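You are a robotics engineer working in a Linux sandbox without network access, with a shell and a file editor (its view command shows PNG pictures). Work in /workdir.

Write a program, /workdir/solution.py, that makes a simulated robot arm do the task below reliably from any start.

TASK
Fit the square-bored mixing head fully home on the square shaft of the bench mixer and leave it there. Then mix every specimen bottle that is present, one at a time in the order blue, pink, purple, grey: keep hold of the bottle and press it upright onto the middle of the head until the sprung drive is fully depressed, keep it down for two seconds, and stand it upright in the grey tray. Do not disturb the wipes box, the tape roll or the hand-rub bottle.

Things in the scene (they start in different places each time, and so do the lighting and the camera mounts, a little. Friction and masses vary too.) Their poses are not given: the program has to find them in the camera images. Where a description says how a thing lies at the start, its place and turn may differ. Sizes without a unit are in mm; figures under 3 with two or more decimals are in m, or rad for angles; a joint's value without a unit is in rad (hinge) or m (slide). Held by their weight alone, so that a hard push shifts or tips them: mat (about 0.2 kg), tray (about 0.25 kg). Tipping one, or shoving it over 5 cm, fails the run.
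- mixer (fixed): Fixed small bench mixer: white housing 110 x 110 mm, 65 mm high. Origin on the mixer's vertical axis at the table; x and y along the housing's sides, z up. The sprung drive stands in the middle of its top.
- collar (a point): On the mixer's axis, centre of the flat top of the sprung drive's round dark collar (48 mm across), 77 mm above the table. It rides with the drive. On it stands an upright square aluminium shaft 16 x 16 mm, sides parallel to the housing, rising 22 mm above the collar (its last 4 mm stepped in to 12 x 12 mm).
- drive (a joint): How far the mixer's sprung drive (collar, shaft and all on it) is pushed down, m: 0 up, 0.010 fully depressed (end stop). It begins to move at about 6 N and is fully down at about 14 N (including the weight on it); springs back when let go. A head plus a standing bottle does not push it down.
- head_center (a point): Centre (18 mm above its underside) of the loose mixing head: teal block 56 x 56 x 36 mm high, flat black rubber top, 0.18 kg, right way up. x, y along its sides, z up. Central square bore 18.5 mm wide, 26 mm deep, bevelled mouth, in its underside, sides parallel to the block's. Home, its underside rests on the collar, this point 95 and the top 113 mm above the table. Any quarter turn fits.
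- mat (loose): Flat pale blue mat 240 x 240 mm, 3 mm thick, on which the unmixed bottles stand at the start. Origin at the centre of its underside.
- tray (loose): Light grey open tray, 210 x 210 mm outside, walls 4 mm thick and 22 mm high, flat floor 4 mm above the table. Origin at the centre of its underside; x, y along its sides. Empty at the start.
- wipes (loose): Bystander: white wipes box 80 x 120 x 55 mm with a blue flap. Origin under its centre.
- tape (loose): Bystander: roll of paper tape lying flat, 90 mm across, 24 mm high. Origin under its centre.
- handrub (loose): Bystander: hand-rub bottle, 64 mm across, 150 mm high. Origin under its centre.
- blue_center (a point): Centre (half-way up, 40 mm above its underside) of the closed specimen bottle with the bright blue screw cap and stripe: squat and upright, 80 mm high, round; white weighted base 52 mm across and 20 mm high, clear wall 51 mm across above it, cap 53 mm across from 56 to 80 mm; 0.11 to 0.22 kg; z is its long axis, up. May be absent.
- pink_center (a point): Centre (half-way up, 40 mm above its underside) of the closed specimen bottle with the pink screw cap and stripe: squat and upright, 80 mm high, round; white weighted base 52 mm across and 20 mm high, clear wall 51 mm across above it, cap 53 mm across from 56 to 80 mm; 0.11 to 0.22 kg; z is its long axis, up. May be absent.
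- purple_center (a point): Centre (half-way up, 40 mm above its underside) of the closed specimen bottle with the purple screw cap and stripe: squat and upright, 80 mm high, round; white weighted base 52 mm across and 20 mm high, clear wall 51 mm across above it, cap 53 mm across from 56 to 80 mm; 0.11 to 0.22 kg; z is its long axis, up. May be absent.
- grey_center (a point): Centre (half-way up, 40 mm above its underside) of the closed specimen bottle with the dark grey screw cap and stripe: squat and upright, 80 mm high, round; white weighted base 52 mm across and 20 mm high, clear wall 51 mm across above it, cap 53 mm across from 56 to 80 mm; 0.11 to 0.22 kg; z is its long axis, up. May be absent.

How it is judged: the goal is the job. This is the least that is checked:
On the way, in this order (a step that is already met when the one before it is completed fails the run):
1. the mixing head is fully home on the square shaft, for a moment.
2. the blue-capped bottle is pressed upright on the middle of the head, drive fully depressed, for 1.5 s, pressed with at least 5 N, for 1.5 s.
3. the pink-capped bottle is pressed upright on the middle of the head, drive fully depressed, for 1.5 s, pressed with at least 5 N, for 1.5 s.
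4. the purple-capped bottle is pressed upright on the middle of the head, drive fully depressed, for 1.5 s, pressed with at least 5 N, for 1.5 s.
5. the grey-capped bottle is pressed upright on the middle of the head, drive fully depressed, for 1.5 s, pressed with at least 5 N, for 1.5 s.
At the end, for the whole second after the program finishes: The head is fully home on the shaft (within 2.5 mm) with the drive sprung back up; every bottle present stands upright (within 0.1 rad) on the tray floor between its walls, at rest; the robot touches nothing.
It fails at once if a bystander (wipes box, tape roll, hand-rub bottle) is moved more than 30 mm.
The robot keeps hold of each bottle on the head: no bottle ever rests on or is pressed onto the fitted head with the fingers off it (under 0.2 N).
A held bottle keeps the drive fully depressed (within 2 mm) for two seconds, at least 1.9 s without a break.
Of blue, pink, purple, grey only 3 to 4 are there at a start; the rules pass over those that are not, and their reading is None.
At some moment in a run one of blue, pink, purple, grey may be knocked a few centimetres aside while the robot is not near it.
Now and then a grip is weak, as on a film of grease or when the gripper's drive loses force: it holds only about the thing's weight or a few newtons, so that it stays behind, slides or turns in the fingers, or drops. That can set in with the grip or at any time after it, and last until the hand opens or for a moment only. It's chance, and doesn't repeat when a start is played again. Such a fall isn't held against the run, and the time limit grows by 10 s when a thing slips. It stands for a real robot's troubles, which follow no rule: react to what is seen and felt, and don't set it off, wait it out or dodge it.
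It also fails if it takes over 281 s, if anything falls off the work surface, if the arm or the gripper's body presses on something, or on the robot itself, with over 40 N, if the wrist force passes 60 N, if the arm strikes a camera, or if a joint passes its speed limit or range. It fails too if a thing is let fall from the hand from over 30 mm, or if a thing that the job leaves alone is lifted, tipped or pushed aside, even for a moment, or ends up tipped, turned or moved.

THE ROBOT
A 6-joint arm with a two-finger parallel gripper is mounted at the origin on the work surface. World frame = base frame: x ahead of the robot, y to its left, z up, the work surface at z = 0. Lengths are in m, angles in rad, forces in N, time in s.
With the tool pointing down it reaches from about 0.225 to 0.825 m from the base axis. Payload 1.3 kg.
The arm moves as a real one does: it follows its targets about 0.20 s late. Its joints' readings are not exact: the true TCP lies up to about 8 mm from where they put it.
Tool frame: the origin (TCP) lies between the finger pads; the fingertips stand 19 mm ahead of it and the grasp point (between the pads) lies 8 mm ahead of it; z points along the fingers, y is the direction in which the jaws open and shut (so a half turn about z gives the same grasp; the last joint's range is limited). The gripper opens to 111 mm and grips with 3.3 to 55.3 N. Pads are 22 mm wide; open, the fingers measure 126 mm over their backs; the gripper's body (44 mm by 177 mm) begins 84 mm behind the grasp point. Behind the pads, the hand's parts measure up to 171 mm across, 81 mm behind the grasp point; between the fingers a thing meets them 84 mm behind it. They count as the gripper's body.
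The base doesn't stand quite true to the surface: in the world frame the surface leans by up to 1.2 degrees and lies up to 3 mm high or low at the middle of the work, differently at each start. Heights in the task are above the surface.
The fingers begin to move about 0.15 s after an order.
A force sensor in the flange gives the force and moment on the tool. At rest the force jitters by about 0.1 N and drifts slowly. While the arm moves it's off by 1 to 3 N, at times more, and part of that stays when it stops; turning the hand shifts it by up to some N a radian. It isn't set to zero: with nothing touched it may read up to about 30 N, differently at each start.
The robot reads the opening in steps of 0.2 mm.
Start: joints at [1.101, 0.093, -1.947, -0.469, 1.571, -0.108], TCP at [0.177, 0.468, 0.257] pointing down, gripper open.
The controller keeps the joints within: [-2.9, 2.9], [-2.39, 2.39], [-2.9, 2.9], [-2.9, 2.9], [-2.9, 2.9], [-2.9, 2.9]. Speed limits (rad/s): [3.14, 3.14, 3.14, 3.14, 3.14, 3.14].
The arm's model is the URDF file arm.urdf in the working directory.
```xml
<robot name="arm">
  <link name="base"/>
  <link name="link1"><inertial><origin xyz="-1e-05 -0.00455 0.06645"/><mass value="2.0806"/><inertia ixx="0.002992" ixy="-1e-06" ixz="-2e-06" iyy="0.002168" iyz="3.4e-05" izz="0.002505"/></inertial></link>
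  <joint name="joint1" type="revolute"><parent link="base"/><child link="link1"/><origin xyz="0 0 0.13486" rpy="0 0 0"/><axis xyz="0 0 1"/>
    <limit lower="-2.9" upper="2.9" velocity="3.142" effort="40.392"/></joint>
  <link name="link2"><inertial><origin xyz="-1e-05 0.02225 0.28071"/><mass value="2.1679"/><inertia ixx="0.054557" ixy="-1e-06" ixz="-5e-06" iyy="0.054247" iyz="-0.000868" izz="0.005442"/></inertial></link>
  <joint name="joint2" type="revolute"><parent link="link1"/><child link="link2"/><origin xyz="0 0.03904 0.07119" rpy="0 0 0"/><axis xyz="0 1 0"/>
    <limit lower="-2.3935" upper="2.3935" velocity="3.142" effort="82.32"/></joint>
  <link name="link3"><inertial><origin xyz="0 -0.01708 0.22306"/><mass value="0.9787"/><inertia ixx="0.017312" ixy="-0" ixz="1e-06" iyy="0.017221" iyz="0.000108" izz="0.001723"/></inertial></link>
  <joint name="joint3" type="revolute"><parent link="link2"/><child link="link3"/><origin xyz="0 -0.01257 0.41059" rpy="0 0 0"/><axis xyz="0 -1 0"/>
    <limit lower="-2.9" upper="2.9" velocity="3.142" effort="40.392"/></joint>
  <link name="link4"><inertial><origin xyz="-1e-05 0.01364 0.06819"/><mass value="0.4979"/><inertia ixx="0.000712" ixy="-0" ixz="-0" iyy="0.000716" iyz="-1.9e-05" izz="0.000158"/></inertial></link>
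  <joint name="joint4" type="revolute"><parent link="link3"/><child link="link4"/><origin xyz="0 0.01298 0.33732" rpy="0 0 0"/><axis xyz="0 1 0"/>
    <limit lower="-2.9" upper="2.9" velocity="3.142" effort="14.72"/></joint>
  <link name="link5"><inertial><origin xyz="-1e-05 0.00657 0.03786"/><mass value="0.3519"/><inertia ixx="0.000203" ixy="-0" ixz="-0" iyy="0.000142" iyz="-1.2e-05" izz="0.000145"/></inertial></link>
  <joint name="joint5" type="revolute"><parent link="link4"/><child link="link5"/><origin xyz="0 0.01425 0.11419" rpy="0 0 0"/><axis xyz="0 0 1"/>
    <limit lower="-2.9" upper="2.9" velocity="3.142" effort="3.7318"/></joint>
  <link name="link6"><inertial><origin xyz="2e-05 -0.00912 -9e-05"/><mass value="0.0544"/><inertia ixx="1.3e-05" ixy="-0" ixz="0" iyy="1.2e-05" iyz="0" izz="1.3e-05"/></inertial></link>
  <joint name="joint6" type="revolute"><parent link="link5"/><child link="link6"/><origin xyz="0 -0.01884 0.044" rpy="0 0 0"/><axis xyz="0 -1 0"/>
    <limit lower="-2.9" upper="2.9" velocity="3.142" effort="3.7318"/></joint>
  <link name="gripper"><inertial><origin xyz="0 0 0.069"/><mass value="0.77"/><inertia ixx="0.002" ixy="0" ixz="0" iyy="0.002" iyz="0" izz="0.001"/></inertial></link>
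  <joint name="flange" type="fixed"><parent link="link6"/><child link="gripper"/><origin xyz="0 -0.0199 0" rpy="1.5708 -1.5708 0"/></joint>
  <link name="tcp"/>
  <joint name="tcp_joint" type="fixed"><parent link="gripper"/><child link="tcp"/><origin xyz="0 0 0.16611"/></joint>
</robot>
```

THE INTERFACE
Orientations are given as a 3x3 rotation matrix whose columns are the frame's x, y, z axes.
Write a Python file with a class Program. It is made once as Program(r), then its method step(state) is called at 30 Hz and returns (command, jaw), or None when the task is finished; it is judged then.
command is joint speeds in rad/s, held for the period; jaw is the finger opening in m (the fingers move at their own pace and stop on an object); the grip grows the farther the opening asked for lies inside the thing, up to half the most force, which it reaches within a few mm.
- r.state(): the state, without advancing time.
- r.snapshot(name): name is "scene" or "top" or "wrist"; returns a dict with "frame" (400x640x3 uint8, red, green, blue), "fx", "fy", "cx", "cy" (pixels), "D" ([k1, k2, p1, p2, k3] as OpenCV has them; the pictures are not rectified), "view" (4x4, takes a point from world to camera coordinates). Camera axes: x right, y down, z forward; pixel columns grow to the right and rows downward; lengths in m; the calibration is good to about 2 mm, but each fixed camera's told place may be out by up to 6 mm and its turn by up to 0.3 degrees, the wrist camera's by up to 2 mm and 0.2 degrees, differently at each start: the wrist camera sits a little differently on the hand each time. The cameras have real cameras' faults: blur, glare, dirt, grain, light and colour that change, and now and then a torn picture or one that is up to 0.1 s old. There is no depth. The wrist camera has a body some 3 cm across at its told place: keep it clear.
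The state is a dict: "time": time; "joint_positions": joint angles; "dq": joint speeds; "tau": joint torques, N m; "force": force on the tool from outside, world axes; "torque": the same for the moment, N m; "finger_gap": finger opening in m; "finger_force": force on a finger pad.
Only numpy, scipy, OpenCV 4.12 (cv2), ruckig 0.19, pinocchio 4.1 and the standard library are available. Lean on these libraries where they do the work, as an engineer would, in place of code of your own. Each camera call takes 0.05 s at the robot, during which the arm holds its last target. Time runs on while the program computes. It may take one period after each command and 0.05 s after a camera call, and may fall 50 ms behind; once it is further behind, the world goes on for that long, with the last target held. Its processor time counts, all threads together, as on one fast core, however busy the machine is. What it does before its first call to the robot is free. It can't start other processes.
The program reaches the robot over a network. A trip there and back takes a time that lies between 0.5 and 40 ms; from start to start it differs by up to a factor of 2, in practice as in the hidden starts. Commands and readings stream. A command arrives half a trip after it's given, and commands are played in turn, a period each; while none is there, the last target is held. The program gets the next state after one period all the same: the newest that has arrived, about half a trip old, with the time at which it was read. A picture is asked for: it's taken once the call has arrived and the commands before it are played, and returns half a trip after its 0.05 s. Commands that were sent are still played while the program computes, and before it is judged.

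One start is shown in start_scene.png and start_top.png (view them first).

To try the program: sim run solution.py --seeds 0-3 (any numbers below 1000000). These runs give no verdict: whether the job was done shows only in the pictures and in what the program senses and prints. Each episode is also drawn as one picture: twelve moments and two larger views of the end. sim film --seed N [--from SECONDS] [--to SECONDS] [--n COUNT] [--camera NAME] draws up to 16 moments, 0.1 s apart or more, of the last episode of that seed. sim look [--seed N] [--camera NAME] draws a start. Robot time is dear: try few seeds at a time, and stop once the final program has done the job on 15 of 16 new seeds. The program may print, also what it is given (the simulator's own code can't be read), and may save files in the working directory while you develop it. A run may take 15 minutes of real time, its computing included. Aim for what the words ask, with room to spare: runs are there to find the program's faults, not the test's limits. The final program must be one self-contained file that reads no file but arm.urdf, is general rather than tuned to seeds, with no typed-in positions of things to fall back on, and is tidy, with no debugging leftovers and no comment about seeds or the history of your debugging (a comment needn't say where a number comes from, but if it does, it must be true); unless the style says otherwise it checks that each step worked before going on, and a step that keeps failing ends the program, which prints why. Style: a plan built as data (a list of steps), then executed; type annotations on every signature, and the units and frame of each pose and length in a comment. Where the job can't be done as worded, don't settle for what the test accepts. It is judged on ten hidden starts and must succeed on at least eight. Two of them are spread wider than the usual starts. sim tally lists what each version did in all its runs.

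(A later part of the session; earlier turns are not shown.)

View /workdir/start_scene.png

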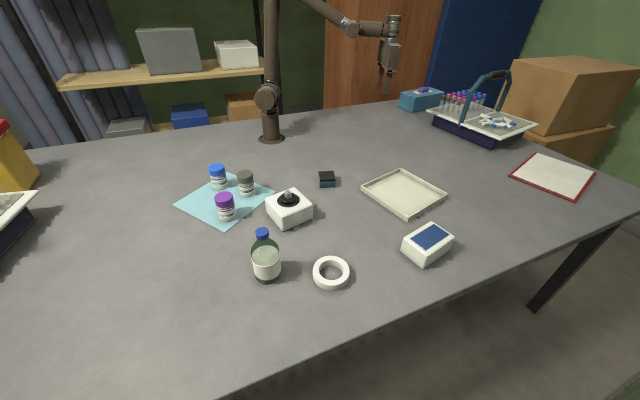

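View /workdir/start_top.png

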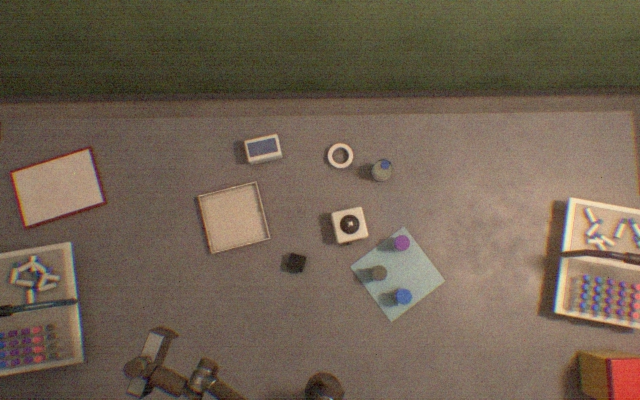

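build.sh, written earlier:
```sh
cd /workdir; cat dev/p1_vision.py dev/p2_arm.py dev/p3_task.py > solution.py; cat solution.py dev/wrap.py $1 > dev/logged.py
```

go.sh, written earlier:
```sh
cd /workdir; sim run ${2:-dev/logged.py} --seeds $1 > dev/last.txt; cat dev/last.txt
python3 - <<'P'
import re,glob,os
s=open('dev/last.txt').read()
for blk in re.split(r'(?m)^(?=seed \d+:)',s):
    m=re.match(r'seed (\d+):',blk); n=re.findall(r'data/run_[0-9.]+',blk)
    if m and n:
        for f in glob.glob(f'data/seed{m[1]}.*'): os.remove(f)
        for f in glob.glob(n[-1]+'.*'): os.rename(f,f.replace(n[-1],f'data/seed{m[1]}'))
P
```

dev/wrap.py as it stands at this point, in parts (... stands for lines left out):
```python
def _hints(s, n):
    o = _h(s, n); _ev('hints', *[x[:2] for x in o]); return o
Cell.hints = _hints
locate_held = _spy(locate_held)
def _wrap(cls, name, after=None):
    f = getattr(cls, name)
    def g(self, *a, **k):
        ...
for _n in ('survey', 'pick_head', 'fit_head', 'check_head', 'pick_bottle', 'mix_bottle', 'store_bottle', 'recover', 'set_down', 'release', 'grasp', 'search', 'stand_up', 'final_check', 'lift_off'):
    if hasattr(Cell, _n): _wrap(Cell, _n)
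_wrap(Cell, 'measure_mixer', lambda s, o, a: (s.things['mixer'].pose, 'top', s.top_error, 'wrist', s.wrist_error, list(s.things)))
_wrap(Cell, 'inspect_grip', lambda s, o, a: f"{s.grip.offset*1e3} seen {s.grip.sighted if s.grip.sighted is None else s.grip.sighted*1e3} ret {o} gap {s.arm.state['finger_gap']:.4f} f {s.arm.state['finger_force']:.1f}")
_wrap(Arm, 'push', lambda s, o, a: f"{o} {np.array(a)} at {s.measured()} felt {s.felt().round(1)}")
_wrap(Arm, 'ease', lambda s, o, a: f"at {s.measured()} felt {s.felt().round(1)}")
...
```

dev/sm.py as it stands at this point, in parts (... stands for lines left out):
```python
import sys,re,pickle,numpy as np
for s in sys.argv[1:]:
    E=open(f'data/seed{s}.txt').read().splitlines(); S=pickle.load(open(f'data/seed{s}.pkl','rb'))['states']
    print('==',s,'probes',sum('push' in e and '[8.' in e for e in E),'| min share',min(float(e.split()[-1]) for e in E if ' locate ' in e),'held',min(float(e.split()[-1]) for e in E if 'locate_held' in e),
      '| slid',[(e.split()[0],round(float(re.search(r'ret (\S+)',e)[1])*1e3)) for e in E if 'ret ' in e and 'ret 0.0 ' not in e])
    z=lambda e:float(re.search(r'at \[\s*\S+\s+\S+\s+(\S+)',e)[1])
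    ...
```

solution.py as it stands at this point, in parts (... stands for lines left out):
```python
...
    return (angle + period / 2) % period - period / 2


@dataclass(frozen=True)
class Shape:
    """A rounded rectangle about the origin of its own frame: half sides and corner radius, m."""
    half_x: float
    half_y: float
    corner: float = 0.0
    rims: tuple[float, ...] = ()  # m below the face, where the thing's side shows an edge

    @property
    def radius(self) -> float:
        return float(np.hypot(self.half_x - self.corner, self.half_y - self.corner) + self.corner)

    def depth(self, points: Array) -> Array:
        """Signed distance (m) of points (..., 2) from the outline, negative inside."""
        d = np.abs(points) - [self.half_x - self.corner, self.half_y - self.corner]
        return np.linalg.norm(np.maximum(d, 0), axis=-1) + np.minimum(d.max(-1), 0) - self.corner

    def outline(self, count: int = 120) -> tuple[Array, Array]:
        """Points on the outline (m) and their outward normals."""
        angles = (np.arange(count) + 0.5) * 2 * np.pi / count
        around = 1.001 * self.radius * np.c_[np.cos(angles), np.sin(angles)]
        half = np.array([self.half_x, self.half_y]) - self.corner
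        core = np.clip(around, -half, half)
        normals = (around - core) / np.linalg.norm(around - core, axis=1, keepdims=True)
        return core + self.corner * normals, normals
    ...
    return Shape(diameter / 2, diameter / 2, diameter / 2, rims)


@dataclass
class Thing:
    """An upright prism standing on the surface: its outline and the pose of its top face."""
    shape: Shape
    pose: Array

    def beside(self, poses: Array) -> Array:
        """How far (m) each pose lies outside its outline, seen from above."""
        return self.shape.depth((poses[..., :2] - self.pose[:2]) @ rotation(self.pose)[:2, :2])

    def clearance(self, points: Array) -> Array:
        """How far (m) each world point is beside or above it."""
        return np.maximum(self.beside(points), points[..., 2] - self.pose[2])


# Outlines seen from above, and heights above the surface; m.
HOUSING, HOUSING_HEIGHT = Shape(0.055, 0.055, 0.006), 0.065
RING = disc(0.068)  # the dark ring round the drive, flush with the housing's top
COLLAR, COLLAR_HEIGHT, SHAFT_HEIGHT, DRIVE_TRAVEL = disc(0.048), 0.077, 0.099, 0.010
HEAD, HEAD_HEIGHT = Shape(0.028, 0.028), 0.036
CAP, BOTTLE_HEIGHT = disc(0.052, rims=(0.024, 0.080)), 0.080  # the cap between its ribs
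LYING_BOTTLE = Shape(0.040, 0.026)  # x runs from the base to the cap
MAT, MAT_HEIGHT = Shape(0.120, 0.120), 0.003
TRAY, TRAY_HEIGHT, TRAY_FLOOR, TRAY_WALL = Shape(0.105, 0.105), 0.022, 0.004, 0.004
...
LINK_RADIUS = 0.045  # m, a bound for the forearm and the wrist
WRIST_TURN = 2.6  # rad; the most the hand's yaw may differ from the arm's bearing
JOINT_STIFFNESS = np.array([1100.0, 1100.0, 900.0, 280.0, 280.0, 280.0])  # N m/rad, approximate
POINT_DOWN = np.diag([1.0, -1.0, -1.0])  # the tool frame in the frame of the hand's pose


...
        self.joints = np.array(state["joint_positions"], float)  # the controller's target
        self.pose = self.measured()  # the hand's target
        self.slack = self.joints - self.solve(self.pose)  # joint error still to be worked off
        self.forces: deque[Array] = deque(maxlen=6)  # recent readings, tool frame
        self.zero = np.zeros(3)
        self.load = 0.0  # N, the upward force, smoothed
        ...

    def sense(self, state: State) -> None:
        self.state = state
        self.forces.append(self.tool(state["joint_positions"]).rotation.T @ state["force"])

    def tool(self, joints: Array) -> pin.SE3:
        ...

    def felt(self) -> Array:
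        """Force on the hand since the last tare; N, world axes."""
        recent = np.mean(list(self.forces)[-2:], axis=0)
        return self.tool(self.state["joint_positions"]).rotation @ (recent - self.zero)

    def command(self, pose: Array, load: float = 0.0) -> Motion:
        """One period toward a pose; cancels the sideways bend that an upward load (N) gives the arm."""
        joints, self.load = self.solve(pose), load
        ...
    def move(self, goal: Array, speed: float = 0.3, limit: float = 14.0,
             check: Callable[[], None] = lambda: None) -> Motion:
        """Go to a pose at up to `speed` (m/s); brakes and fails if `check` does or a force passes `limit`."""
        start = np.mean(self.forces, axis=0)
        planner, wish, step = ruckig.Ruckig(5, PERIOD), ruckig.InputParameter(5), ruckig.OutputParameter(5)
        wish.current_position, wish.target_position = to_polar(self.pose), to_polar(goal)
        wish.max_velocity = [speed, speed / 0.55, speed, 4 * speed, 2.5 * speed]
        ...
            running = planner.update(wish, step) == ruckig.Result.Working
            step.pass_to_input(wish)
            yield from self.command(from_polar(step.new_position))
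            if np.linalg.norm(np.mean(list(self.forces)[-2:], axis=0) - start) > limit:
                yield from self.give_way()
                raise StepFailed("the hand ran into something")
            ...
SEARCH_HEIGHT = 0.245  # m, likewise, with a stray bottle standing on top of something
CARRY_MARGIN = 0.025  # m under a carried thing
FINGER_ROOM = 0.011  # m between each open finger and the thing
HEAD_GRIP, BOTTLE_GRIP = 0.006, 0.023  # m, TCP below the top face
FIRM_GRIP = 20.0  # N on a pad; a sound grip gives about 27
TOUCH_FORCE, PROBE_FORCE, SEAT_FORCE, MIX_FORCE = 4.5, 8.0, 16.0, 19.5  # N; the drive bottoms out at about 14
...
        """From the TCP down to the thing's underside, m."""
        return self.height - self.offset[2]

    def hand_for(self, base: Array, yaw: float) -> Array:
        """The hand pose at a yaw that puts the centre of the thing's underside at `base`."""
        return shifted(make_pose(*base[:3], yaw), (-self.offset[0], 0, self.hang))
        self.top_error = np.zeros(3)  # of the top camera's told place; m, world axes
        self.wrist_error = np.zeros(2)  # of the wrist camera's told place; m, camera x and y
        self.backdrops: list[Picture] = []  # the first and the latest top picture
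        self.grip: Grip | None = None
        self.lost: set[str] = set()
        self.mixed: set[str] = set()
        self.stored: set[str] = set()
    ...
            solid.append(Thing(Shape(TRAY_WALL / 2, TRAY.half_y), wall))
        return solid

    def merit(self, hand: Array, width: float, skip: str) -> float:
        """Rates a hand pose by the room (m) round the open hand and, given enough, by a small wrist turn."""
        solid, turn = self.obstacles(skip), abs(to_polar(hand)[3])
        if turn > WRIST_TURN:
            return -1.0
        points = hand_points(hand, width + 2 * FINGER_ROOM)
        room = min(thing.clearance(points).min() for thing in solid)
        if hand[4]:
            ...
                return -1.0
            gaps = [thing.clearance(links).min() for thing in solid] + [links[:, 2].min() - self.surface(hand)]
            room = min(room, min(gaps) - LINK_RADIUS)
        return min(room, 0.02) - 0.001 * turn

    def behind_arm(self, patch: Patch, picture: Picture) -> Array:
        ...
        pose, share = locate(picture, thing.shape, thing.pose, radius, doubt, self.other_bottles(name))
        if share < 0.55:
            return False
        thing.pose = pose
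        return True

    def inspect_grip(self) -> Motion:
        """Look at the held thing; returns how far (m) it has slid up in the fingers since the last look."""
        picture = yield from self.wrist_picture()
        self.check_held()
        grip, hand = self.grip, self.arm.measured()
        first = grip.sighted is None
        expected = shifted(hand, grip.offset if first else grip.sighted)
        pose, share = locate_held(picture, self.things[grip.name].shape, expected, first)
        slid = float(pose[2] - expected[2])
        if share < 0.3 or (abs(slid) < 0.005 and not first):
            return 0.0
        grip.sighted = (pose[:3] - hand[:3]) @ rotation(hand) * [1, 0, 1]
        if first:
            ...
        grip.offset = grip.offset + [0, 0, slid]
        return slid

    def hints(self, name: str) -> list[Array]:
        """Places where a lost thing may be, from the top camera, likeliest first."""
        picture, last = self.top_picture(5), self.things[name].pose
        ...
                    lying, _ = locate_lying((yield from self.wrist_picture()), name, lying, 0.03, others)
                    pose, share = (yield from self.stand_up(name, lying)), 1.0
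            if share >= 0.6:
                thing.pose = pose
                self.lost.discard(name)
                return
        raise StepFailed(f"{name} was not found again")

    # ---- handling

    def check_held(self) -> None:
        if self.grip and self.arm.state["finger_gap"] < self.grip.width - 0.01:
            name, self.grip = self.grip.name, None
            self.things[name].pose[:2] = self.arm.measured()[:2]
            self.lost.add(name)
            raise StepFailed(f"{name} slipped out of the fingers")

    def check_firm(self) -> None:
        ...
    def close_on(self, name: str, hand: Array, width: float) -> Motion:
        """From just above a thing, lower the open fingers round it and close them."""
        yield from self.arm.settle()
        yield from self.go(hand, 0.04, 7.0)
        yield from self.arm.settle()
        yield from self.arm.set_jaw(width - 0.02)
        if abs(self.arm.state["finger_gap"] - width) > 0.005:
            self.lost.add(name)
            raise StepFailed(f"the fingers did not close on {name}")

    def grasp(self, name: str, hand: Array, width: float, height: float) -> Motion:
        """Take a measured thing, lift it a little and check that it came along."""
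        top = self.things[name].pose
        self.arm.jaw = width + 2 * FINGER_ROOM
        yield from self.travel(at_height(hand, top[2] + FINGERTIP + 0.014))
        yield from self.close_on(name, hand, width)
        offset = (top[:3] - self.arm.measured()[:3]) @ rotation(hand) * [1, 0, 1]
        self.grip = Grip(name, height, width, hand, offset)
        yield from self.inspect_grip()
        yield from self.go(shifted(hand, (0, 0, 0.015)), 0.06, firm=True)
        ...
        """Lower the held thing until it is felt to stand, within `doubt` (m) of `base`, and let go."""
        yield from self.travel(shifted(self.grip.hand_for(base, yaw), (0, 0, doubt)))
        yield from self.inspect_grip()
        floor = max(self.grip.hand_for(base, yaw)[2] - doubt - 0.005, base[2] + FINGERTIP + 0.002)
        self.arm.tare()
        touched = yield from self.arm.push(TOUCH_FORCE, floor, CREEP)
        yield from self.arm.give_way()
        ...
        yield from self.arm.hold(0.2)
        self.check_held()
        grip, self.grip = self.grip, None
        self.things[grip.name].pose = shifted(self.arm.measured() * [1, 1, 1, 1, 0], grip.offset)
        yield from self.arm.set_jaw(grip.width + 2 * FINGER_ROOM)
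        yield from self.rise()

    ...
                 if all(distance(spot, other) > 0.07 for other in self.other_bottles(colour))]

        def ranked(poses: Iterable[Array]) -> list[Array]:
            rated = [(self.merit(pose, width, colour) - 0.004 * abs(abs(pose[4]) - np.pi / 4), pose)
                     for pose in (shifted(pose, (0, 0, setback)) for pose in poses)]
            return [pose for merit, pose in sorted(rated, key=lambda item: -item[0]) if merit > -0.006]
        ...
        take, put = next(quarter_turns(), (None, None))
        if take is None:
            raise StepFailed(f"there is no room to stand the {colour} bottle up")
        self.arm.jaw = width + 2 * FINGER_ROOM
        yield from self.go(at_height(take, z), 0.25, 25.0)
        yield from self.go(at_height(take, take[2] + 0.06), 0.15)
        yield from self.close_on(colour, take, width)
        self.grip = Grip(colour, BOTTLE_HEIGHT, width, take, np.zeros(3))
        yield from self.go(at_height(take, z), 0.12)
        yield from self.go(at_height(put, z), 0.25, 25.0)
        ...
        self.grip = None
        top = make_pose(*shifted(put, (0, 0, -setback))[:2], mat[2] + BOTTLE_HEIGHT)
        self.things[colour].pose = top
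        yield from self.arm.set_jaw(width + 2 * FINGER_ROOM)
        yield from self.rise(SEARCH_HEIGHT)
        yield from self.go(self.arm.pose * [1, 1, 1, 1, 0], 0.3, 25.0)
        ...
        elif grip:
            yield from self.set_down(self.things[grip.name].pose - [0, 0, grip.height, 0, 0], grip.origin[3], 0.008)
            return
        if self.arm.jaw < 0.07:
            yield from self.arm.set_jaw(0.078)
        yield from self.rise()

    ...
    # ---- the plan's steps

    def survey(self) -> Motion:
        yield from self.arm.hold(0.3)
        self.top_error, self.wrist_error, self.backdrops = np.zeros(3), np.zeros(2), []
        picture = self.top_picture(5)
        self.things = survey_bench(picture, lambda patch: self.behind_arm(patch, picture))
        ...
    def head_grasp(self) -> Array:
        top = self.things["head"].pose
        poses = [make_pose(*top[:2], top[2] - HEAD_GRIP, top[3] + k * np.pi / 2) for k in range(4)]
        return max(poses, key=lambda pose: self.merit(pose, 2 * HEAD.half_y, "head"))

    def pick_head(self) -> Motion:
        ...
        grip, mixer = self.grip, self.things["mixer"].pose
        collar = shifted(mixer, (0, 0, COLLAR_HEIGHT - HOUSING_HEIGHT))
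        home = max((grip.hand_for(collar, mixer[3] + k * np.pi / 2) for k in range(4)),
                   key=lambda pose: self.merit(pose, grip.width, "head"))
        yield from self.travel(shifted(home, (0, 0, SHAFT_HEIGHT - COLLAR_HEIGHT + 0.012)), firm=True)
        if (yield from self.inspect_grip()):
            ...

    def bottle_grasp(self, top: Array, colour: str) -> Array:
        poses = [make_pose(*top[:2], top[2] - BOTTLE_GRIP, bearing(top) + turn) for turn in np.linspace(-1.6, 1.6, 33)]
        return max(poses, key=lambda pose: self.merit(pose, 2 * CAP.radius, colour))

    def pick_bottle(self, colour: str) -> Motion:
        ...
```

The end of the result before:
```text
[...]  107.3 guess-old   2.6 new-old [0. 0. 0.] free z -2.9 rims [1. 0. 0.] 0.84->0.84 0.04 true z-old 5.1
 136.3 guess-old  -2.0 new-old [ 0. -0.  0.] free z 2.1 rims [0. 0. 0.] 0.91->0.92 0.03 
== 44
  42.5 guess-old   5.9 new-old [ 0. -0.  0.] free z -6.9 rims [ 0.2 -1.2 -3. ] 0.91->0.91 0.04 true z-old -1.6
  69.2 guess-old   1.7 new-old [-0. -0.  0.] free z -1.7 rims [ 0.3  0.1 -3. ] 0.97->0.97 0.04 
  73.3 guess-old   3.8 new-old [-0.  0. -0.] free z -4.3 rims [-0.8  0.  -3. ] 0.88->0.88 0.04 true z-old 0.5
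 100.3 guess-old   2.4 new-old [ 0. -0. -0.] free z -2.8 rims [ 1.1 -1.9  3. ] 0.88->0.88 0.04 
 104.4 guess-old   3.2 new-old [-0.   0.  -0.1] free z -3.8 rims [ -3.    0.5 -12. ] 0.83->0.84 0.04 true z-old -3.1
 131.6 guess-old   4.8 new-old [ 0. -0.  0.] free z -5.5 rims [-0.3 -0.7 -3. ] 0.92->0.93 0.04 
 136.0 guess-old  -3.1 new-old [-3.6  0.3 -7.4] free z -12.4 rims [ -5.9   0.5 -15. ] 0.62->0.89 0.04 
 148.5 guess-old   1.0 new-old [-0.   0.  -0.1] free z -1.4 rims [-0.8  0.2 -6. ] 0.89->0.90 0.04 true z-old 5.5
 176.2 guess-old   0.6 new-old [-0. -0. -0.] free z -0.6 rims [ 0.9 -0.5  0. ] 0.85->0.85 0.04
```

```bash
cd /workdir && cat > dev/e4.py <<'E'
exec(open('dev/ed.py').read())
# forces in world axes
sub(A,"# recent readings, tool frame","# N, the latest readings")
sub(A,'''self.forces.append(self.tool(state["joint_positions"]).rotation.T @ state["force"])''','''self.forces.append(np.array(state["force"], float))''')
between(A,'''        recent = np.mean(list(self.forces)[-2:], axis=0)
        return self.tool(''','    def command(','''        return np.mean(list(self.forces)[-2:], axis=0) - self.zero

''')
sub(A,'''        start = np.mean(self.forces, axis=0)
''','''        start, calm = self.pose, np.mean(self.forces, axis=0) - self.zero
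''')
sub(A,'''            if np.linalg.norm(np.mean(list(self.forces)[-2:], axis=0) - start) > limit:''','''            turned = abs(wrapped(self.pose[3] - start[3])) + abs(self.pose[4] - start[4])
            if np.linalg.norm(self.felt() - calm) > limit + TURN_DRIFT * min(turned, 2.5):''')
sub(A,'POINT_DOWN = ','TURN_DRIFT = 6.0  # N/rad, allowed for the force reading as the hand turns\nPOINT_DOWN = ')
# grip
between(T,'@dataclass\nclass Grip','    def hand_for','''@dataclass
class Grip:
    """A thing in the hand; `offset` (m) is the centre of its top face, as taken, in the hand's pose frame."""
    name: str
    height: float  # m
    width: float  # m, between the jaws
    opening: float  # m, of the jaws when they let go
    origin: Array  # the hand's pose when it was picked up
    offset: Array
    bands: Array | None = None  # its side as the wrist camera saw it before it was lifted
    slid: float = 0.0  # m, up the fingers since then

    @property
    def top(self) -> Array:
        """The centre of its top face in the hand's pose frame, m."""
        return self.offset + [0, 0, self.slid]

    @property
    def hang(self) -> float:
        """From the TCP down to the thing's underside, m."""
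        return self.height - self.top[2]

''')
between(T,'        first = grip.sighted is None','    def hints(','''        bands = side_bands(picture, self.things[grip.name].shape, shifted(hand, grip.offset), 0.75 * grip.height)
        if grip.bands is None:
            grip.bands = bands
        before, grip.slid = grip.slid, slide_between(grip.bands, bands, grip.slid)
        return grip.slid - before

''')
sub(T,'''        thing.pose = pose
        return True
''','''        thing.pose = pose
        if name in COLOURS:
            self.measure_neighbours(picture, name)
        return True

    def measure_neighbours(self, picture: Picture, colour: str) -> None:
        """Refine the bottles near enough to one to be in the way of the fingers."""
        top = self.things[colour].pose
        for name, thing in self.things.items():
            if name in COLOURS and name != colour and distance(thing.pose, top) < 0.09:
                pose, share = locate(picture, CAP, at_height(thing.pose, top[2]), 0.02, 0.002, self.other_bottles(name))
                if share > 0.6:
                    thing.pose = pose
''')
sub(T,"def merit(self, hand: Array, width: float, skip: str)","def merit(self, hand: Array, opening: float, skip: str)")
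sub(T,"hand_points(hand, width + 2 * FINGER_ROOM)","hand_points(hand, opening)")
sub(T,'''        return min(room, 0.02) - 0.001 * turn''','''        bumps = sum(distance(hand, bump) < 0.02 and abs(wrapped(hand[3] - bump[3], np.pi)) < 0.25 for bump in self.bumps)
        return min(room, 0.02) - 0.001 * turn - 0.01 * bumps''')
sub(T,'''        self.grip: Grip | None = None
''','''        self.bumps: list[Array] = []  # hand poses that the open fingers could not get down to
        self.surveyed = False
        self.grip: Grip | None = None
''')
sub(T,'''        yield from self.go(hand, 0.04, 7.0)
''','''        try:
            yield from self.go(hand, 0.04, 7.0)
        except StepFailed:
            self.bumps.append(hand)
            raise
''')
sub(T,'''        self.arm.jaw = width + 2 * FINGER_ROOM
        yield from self.travel(at_height(hand, top[2]''','''        room = max(np.linspace(FINGER_ROOM, 0.005, 4), key=lambda gap: min(gap, self.merit(hand, width + 2 * gap, name)))
        self.arm.jaw = opening = width + 2 * room
        yield from self.travel(at_height(hand, top[2]''')
sub(T,"Grip(name, height, width, hand, offset)","Grip(name, height, width, opening, hand, offset)")
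sub(T,'''        floor = max(self.grip.hand_for(base, yaw)[2] - doubt - 0.005, base[2] + FINGERTIP + 0.002)
''','''        hang = self.grip.hang + min(self.grip.slid, 0.0)  # a thing that slid down may slide up again
        floor = base[2] + max(hang - doubt - 0.01, FINGERTIP + 0.002)
''')
sub(T,'''[1, 1, 1, 1, 0], grip.offset)
        yield from self.arm.set_jaw(grip.width + 2 * FINGER_ROOM)''','''[1, 1, 1, 1, 0], grip.top)
        yield from self.arm.set_jaw(grip.opening)''')
sub(T,"self.merit(pose, width, colour) - 0.004","self.merit(pose, BOTTLE_OPENING, colour) - 0.004")
sub(T,'''        self.arm.jaw = width + 2 * FINGER_ROOM
        yield from self.go(at_height(take''','''        self.arm.jaw = BOTTLE_OPENING
        yield from self.go(at_height(take''')
sub(T,"Grip(colour, BOTTLE_HEIGHT, width, take,","Grip(colour, BOTTLE_HEIGHT, width, BOTTLE_OPENING, take,")
sub(T,"yield from self.arm.set_jaw(width + 2 * FINGER_ROOM)","yield from self.arm.set_jaw(BOTTLE_OPENING)")
sub(T,'''self.merit(pose, 2 * HEAD.half_y, "head")''','''self.merit(pose, HEAD_OPENING, "head")''')
sub(T,'''self.merit(pose, grip.width, "head")''','''self.merit(pose, HEAD_OPENING, "head")''')
sub(T,"self.merit(pose, 2 * CAP.radius, colour)","self.merit(pose, BOTTLE_OPENING, colour)")
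sub(T,"HEAD_GRIP, BOTTLE_GRIP =","HEAD_OPENING, BOTTLE_OPENING = 2 * (HEAD.half_y + FINGER_ROOM), 2 * (CAP.radius + FINGER_ROOM)  # m\nHEAD_GRIP, BOTTLE_GRIP =")
sub(T,'''        if self.arm.jaw < 0.07:
            yield from self.arm.set_jaw(0.078)''','''        if self.arm.jaw < 2 * HEAD.half_y:
            yield from self.arm.set_jaw(HEAD_OPENING)''')
sub(T,'''        yield from self.arm.hold(0.3)
        self.top_error,''','''        """Find everything with the top camera; a second try has the hand out of the way."""
        yield from self.park() if self.surveyed else self.arm.hold(0.3)
        self.surveyed = True
        self.top_error,''')
sub(W,"locate_held = _spy(locate_held)\n","""_sb = slide_between
def slide_between(a, b, k):
    l = cv2.matchTemplate(b, a[SLIDE_UP:-SLIDE_DOWN], cv2.TM_CCORR_NORMED).ravel(); _ev('    slide', SLIDE_UP - l.argmax(), f'{l.max():.2f}'); return _sb(a, b, k)
""")
sub(W,"seen {s.grip.sighted if s.grip.sighted is None else s.grip.sighted*1e3}","slid {s.grip.slid}")
sub('dev/sm.py',"min(float(e.split()[-1]) for e in E if 'locate_held' in e)","min(float(e.split()[-1]) for e in E if '  slide ' in e)")
E
python3 dev/e4.py && sh dev/build.sh && sh dev/go.sh 13,29,50,51 && python3 dev/sm.py 13 29 50 51
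```

```text
seed 13: ran (138.28 s, 5.89 s of it while the program computed)
  peaks (forces smoothed over 0.04 s; joint_speed as a share of its limit): {'wrist_N': 18.78, 'joint_speed': 0.4}
  printed:
    Done: the head is fitted; mixed and stored: blue, pink, purple
    data/run_1799224950.78
seed 29: ran (181.62 s, 7.01 s of it while the program computed)
  peaks (forces smoothed over 0.04 s; joint_speed as a share of its limit): {'wrist_N': 18.96, 'joint_speed': 0.39}
  printed:
    79.4 s, pick pink: the grip on pink has gone weak
    Done: the head is fitted; mixed and stored: blue, pink, purple, grey
    data/run_1799224996.31
seed 50: ran (152.51 s, 5.81 s of it while the program computed)
  peaks (forces smoothed over 0.04 s; joint_speed as a share of its limit): {'wrist_N': 20.1, 'joint_speed': 0.4}
  printed:
    24.2 s, pick the head: the grip on head has gone weak
    Done: the head is fitted; mixed and stored: pink, purple, grey
    data/run_1799224970.28
seed 51: ran (205.02 s, 7.58 s of it while the program computed)
  peaks (forces smoothed over 0.04 s; joint_speed as a share of its limit): {'wrist_N': 20.53, 'joint_speed': 0.39}
  printed:
    81.4 s, pick pink: the grip on pink has gone weak
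    96.2 s, mix pink: the grip on pink has gone weak
    Done: the head is fitted; mixed and stored: blue, pink, purple, grey
    data/run_1799225043.42
seed 13 drawn, picture: /workdir/pics/film_26_13.png
seed 29 drawn, picture: /workdir/pics/film_26_29.png
seed 50 drawn, picture: /workdir/pics/film_26_50.png
seed 51 drawn, picture: /workdir/pics/film_26_51.png
4 run
== 13 probes 1 | min share 0.82 held 0.47 | slid []
    34.2 True travel 18.5 above floor 7.4 head
    57.7 True travel 9.3 above floor 16.2 Fmin 17.1 lat 2.6 dz 0.1
    89.7 True travel 9.1 above floor 15.1 Fmin 17.5 lat 2.5 dz 0.0
    121.6 True travel 8.9 above floor 15.9 Fmin 17.2 lat 3.2 dz 0.1
== 29 probes 1 | min share 0.79 held 0.48 | slid []
    33.0 True travel 15.4 above floor 10.5 head
    57.2 True travel 10.2 above floor 21.4 Fmin 17.9 lat 4.0 dz 0.1
    99.9 True travel 8.5 above floor 19.6 Fmin 17.3 lat 4.0 dz 0.0
    131.9 True travel 8.2 above floor 16.1 Fmin 17.3 lat 2.7 dz 0.1
    164.8 True travel 8.8 above floor 16.1 Fmin 17.2 lat 3.8 dz 0.1
== 50 probes 1 | min share 0.81 held 0.23 | slid [('25.4', -6), ('27.7', 14)]
    48.3 True travel 19.0 above floor 6.7 head
    72.8 True travel 10.0 above floor 12.9 Fmin 17.2 lat 2.7 dz 0.0
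    104.5 True travel 8.2 above floor 11.9 Fmin 16.9 lat 2.1 dz 0.0
    136.2 True travel 8.3 above floor 14.0 Fmin 17.0 lat 3.6 dz 0.1
== 51 probes 1 | min share 0.64 held 0.38 | slid [('85.6', 11), ('98.2', -6), ('102.0', 23)]
    34.0 True travel 16.9 above floor 8.7 head
    60.4 True travel 8.2 above floor 14.5 Fmin 16.7 lat 4.6 dz 0.1
    123.2 True travel 8.6 above floor 9.4 Fmin 17.0 lat 3.2 dz 0.1
    155.4 True travel 8.8 above floor 11.9 Fmin 17.2 lat 2.7 dz 0.1
    188.3 True travel 9.8 above floor 15.8 Fmin 17.4 lat 4.2 dz 0.1
```

View /workdir/pics/film_26_51.png

```bash
cd /workdir && awk '$1>74 && $1<112' data/seed51.txt | cut -c1-200; awk '$1>20 && $1<36' data/seed50.txt | cut -c1-200; python3 -c "
exec(open('dev/ld.py').read()); trace(51,95.5,104,6); sheet(locs(51,74,112))"
```

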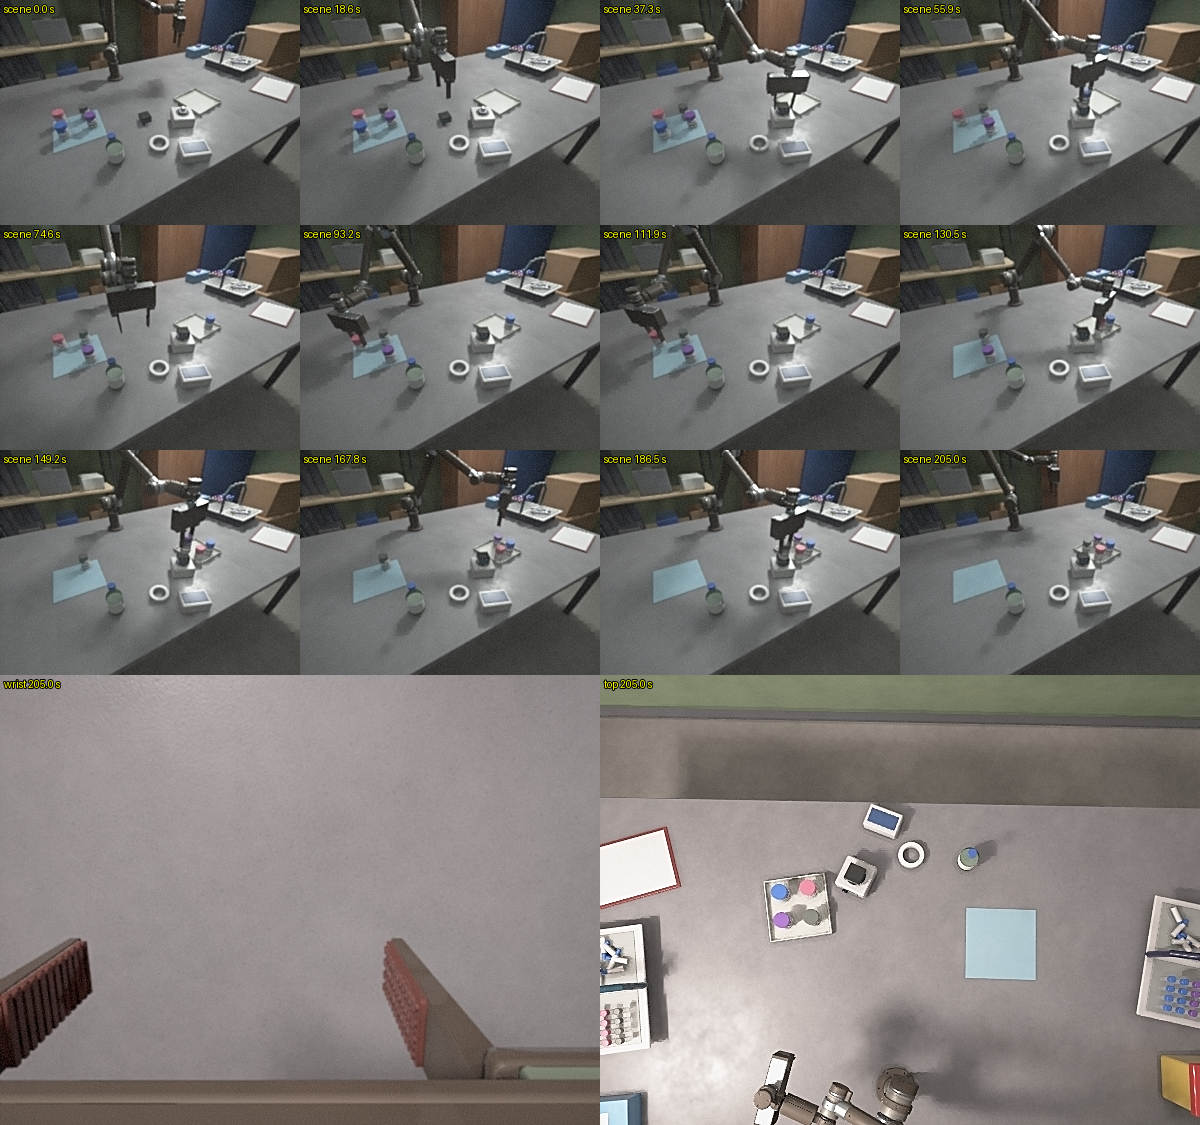

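```text
  76.4     locate 0.026 guess [ 0.404  -0.423   0.0893  0.    ] -> [ 0.4049 -0.4242  0.0885  0.    ] 0.71
  76.4 grasp pink [ 0.4049 -0.4242  0.0655 -0.8086  0.    ] 0.052 0.08
  81.0     slide 0 1.00
  81.0 inspect_grip [ 0.0369  0.     23.1967] slid 0.0 ret 0.0 gap 0.0522 f 6.0
  81.4 recover
  81.4 set_down [ 0.4049 -0.4242  0.0085  0.      0.    ] -0.8085976603142994 0.008
  82.6     slide -3 0.88
  82.6 inspect_grip [ 0.0369  0.     23.1967] slid 0.0 ret 0.0 gap 0.0522 f 6.0
  85.2 push False [4.5    0.0473 0.012 ] at [ 0.4042 -0.4237  0.0471 -0.8097  0.0037] felt [ 0.  -0.2  1.7]
  85.6     slide 11 0.66
  85.6 inspect_grip [ 0.0369  0.     23.1967] slid 0.011 ret 0.011 gap 0.0519 f 6.0
  85.6 release
  87.9 pick_bottle pink
  88.9     locate 0.026 guess [ 0.4038 -0.4235  0.08   -0.8105] -> [ 0.4065 -0.4246  0.0826 -0.8105] 0.79
  88.9 grasp pink [ 0.4065 -0.4246  0.0596 -0.8073  0.    ] 0.052 0.08
  93.7     slide 0 1.00
  93.7 inspect_grip [ 0.0983  0.     23.1911] slid 0.0 ret 0.0 gap 0.0517 f 27.7
  95.0     slide 0 0.93
  95.0 inspect_grip [ 0.0983  0.     23.1911] slid 0.0 ret 0.0 gap 0.0517 f 27.7
  95.0 mix_bottle pink
  96.2 recover
  96.2 set_down [ 0.4065 -0.4246  0.0026 -0.8105  0.    ] -0.8072700198752255 0.008
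  98.2     slide -6 0.92
  98.2 inspect_grip [ 0.0983  0.     23.1911] slid -0.006 ret -0.006 gap 0.0519 f 8.7
 101.6 push False [4.5    0.0414 0.012 ] at [ 0.4054 -0.4243  0.0413 -0.8089  0.0036] felt [-0.4  0.9  2. ]
 102.0     slide 17 0.84
 102.0 inspect_grip [ 0.0983  0.     23.1911] slid 0.017 ret 0.023 gap 0.0517 f 8.7
 102.0 release
 104.3 pick_bottle pink
 105.3     locate 0.026 guess [ 0.4053 -0.4243  0.0805 -0.809 ] -> [ 0.4064 -0.4246  0.0836 -0.809 ] 0.64
 105.3 grasp pink [ 0.4064 -0.4246  0.0606 -0.8073  0.    ] 0.052 0.08
 109.9     slide 0 1.00
 109.9 inspect_grip [ 0.0753  0.     23.1964] slid 0.0 ret 0.0 gap 0.0517 f 27.6
 111.2     slide 0 0.97
 111.2 inspect_grip [ 0.0753  0.     23.1964] slid 0.0 ret 0.0 gap 0.0517 f 27.7
 111.2 mix_bottle pink
  23.9     slide 0 1.00
  23.9 inspect_grip [-0.3342  0.      6.1158] slid 0.0 ret 0.0 gap 0.0559 f 12.3
  24.2 recover
  24.2 set_down [ 0.4603 -0.1     0.0062  0.6667  0.    ] 5.379085901958824 0.008
  25.4     slide -6 0.84
  25.4 inspect_grip [-0.3342  0.      6.1158] slid -0.006 ret -0.006 gap 0.0559 f 11.7
  27.2 push False [4.5    0.0272 0.012 ] at [ 0.4598 -0.0998  0.027  -0.9037  0.003 ] felt [ 0.7 -0.9  2.6]
  27.7     slide 8 0.82
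  27.7 inspect_grip [-0.3342  0.      6.1158] slid 0.008 ret 0.014 gap 0.0559 f 11.7
  27.7 release
  30.0 pick_head
  32.4     locate 0.028 guess [ 0.4593 -0.0993  0.0403 -0.9079] -> [ 0.4603 -0.0996  0.0404 -0.9055] 0.98
  32.4 grasp head [ 0.4603 -0.0996  0.0344 -0.9055  0.    ] 0.056 0.036
95.6 [ 406.5 -424.6  128.5] [ 405.7 -424.6   88.4] -0.002 0.003 [-0.5  0.1 -1.3] 51.7 27.7
95.8 [ 406.5 -424.6  167.9] [ 406.3 -425.3  121.4] -0.002 0.000 [ 0.  -0.6 -2.5] 51.9 11.3
96.0 [ 406.5 -424.6  191.8] [ 406.4 -425.5  159.5] -0.002 -0.001 [-0.7 -0.3  0.5] 51.9 8.7
96.2 [ 406.5 -424.6  194.6] [ 406.4 -425.4  186.6] -0.002 -0.003 [-1.2 -0.4  0.6] 51.9 8.7
96.4 [ 406.5 -424.6  186.4] [ 405.9 -424.8  192.7] -0.002 0.001 [-0.6 -0.   0.4] 51.9 8.7
96.6 [ 406.4 -424.6  163.4] [ 407.8 -427.   194.2] -0.001 -0.012 [-0.4  0.5  0.3] 51.9 8.7
96.8 [ 406.4 -424.6  139.4] [ 406.8 -425.9  171.2] -0.001 -0.005 [-0.6  0.3 -0.1] 51.9 8.7
97.0 [ 406.4 -424.6  115.4] [ 406.9 -426.1  147.3] -0.001 -0.004 [-0.3  1.3 -0.6] 51.9 8.7
97.2 [ 406.4 -424.6   91.4] [ 407.  -426.2  123.4] -0.001 -0.004 [-0.3  0.4  0.7] 51.9 8.7
97.4 [ 406.4 -424.6   70.9] [ 407.1 -426.3   99.4] -0.001 -0.004 [-0.2  0.5  0.6] 51.9 8.7
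97.6 [ 406.4 -424.6   67.4] [ 406.6 -425.8   77.8] -0.001 -0.002 [ 0.2  0.2 -0.7] 51.9 8.7
97.8 [ 406.4 -424.6   67.4] [ 406.3 -425.3   69.4] -0.001 -0.001 [-1.  -0.5  0.3] 51.9 8.7
98.0 [ 406.4 -424.6   67.4] [ 406.2 -425.1   67.8] -0.001 -0.000 [-0.9 -0.3 -0.2] 51.9 8.7
98.4 [ 406.4 -424.6   66.2] [ 406.  -424.9   67.2] -0.001 0.001 [-0.3 -0.   0.2] 51.9 8.7
98.6 [ 406.4 -424.6   63.8] [ 406.  -424.8   66.2] -0.001 0.001 [-0.2  0.4  0.3] 51.9 8.7
98.8 [ 406.4 -424.6   61.4] [ 406.1 -425.    64.4] -0.001 -0.000 [ 0.1 -0.2  2. ] 51.9 8.7
99.0 [ 406.4 -424.6   60. ] [ 406.3 -425.2   62.7] -0.001 -0.001 [-0.3 -0.4  2.2] 51.9 8.7
99.2 [ 406.4 -424.6   58.3] [ 405.7 -424.5   60.3] -0.001 0.002 [ 0.6 -0.   2.5] 51.9 8.7
99.4 [ 406.4 -424.6   57.5] [ 405.4 -424.2   58.4] -0.001 0.004 [0.3 0.6 2.5] 51.9 8.7
99.6 [ 406.4 -424.6   56.1] [ 405.4 -424.2   57.3] -0.001 0.004 [0.4 0.9 2.6] 51.9 8.7
99.8 [ 406.4 -424.6   54.4] [ 405.4 -424.1   56. ] -0.001 0.004 [-0.4  0.8  2.6] 51.9 8.7
100.0 [ 406.4 -424.6   53.4] [ 405.4 -424.1   54.5] -0.001 0.005 [0.3 0.8 2.5] 51.9 8.7
100.2 [ 406.4 -424.6   52. ] [ 405.4 -424.    53.5] -0.001 0.005 [0.3 0.9 2.3] 51.9 8.7
100.4 [ 406.4 -424.6   50.9] [ 405.4 -424.    52.2] -0.002 0.005 [0.4 1.2 2.4] 51.9 8.7
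100.6 [ 406.4 -424.6   48.8] [ 405.4 -424.1   51. ] -0.002 0.004 [-0.1  1.   2.4] 51.9 8.7
100.8 [ 406.4 -424.6   46.4] [ 405.5 -424.1   49. ] -0.002 0.004 [0.7 0.7 2.3] 51.9 8.7
101.0 [ 406.4 -424.6   44.7] [ 405.4 -424.2   46.8] -0.002 0.004 [-0.1 -0.1  2.6] 51.9 8.7
101.2 [ 406.4 -424.6   42.6] [ 405.3 -424.3   44.9] -0.002 0.004 [0.2 0.5 1.6] 51.9 8.7
101.4 [ 406.4 -424.6   40.5] [ 405.4 -424.3   42.8] -0.002 0.004 [0.  1.1 2.7] 51.9 8.7
101.6 [ 405.4 -424.3   41.3] [ 405.4 -424.3   40.6] -0.002 0.004 [0.3 0.8 2. ] 51.9 8.7
101.8 [ 405.4 -424.3   41.3] [ 405.2 -424.2   40.3] -0.002 0.002 [-0.3  0.1  1.4] 51.7 8.7
102.2 [ 405.4 -424.3   41.3] [ 405.2 -424.3   40.3] -0.002 0.002 [0.  0.1 1.2] 51.7 8.7
102.4 [ 405.4 -424.3   41.3] [ 405.2 -424.2   40.3] -0.002 0.002 [-0.2  0.2  1.5] 51.7 8.7
102.6 [ 405.4 -424.3   41.3] [ 405.  -423.7   39.7] -0.002 0.003 [0.1 0.  1.6] 57.2 0.0
102.8 [ 405.4 -424.3   41.3] [ 404.5 -424.    39.8] -0.002 0.003 [0.1 0.2 0.7] 73.6 0.0
103.0 [ 405.4 -424.3   41.5] [ 404.4 -424.2   39.8] -0.002 0.003 [-0.2  0.3  1. ] 74.0 0.0
103.2 [ 405.4 -424.3   53.4] [ 404.3 -424.1   39.7] -0.002 0.004 [-0.   0.4  1.5] 74.0 0.0
103.4 [ 405.4 -424.3   88.6] [ 403.1 -422.6   48.8] -0.002 0.008 [1.4 0.8 1.6] 74.0 0.0
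103.6 [ 405.4 -424.3  128.6] [ 402.9 -422.4   78.7] -0.002 0.008 [1.1 0.4 0.8] 74.0 0.0
103.8 [ 405.4 -424.3  168.4] [ 403.2 -422.7  117. ] -0.002 0.007 [ 1.3 -0.3  0.5] 74.0 0.0
```

View /workdir/m.png

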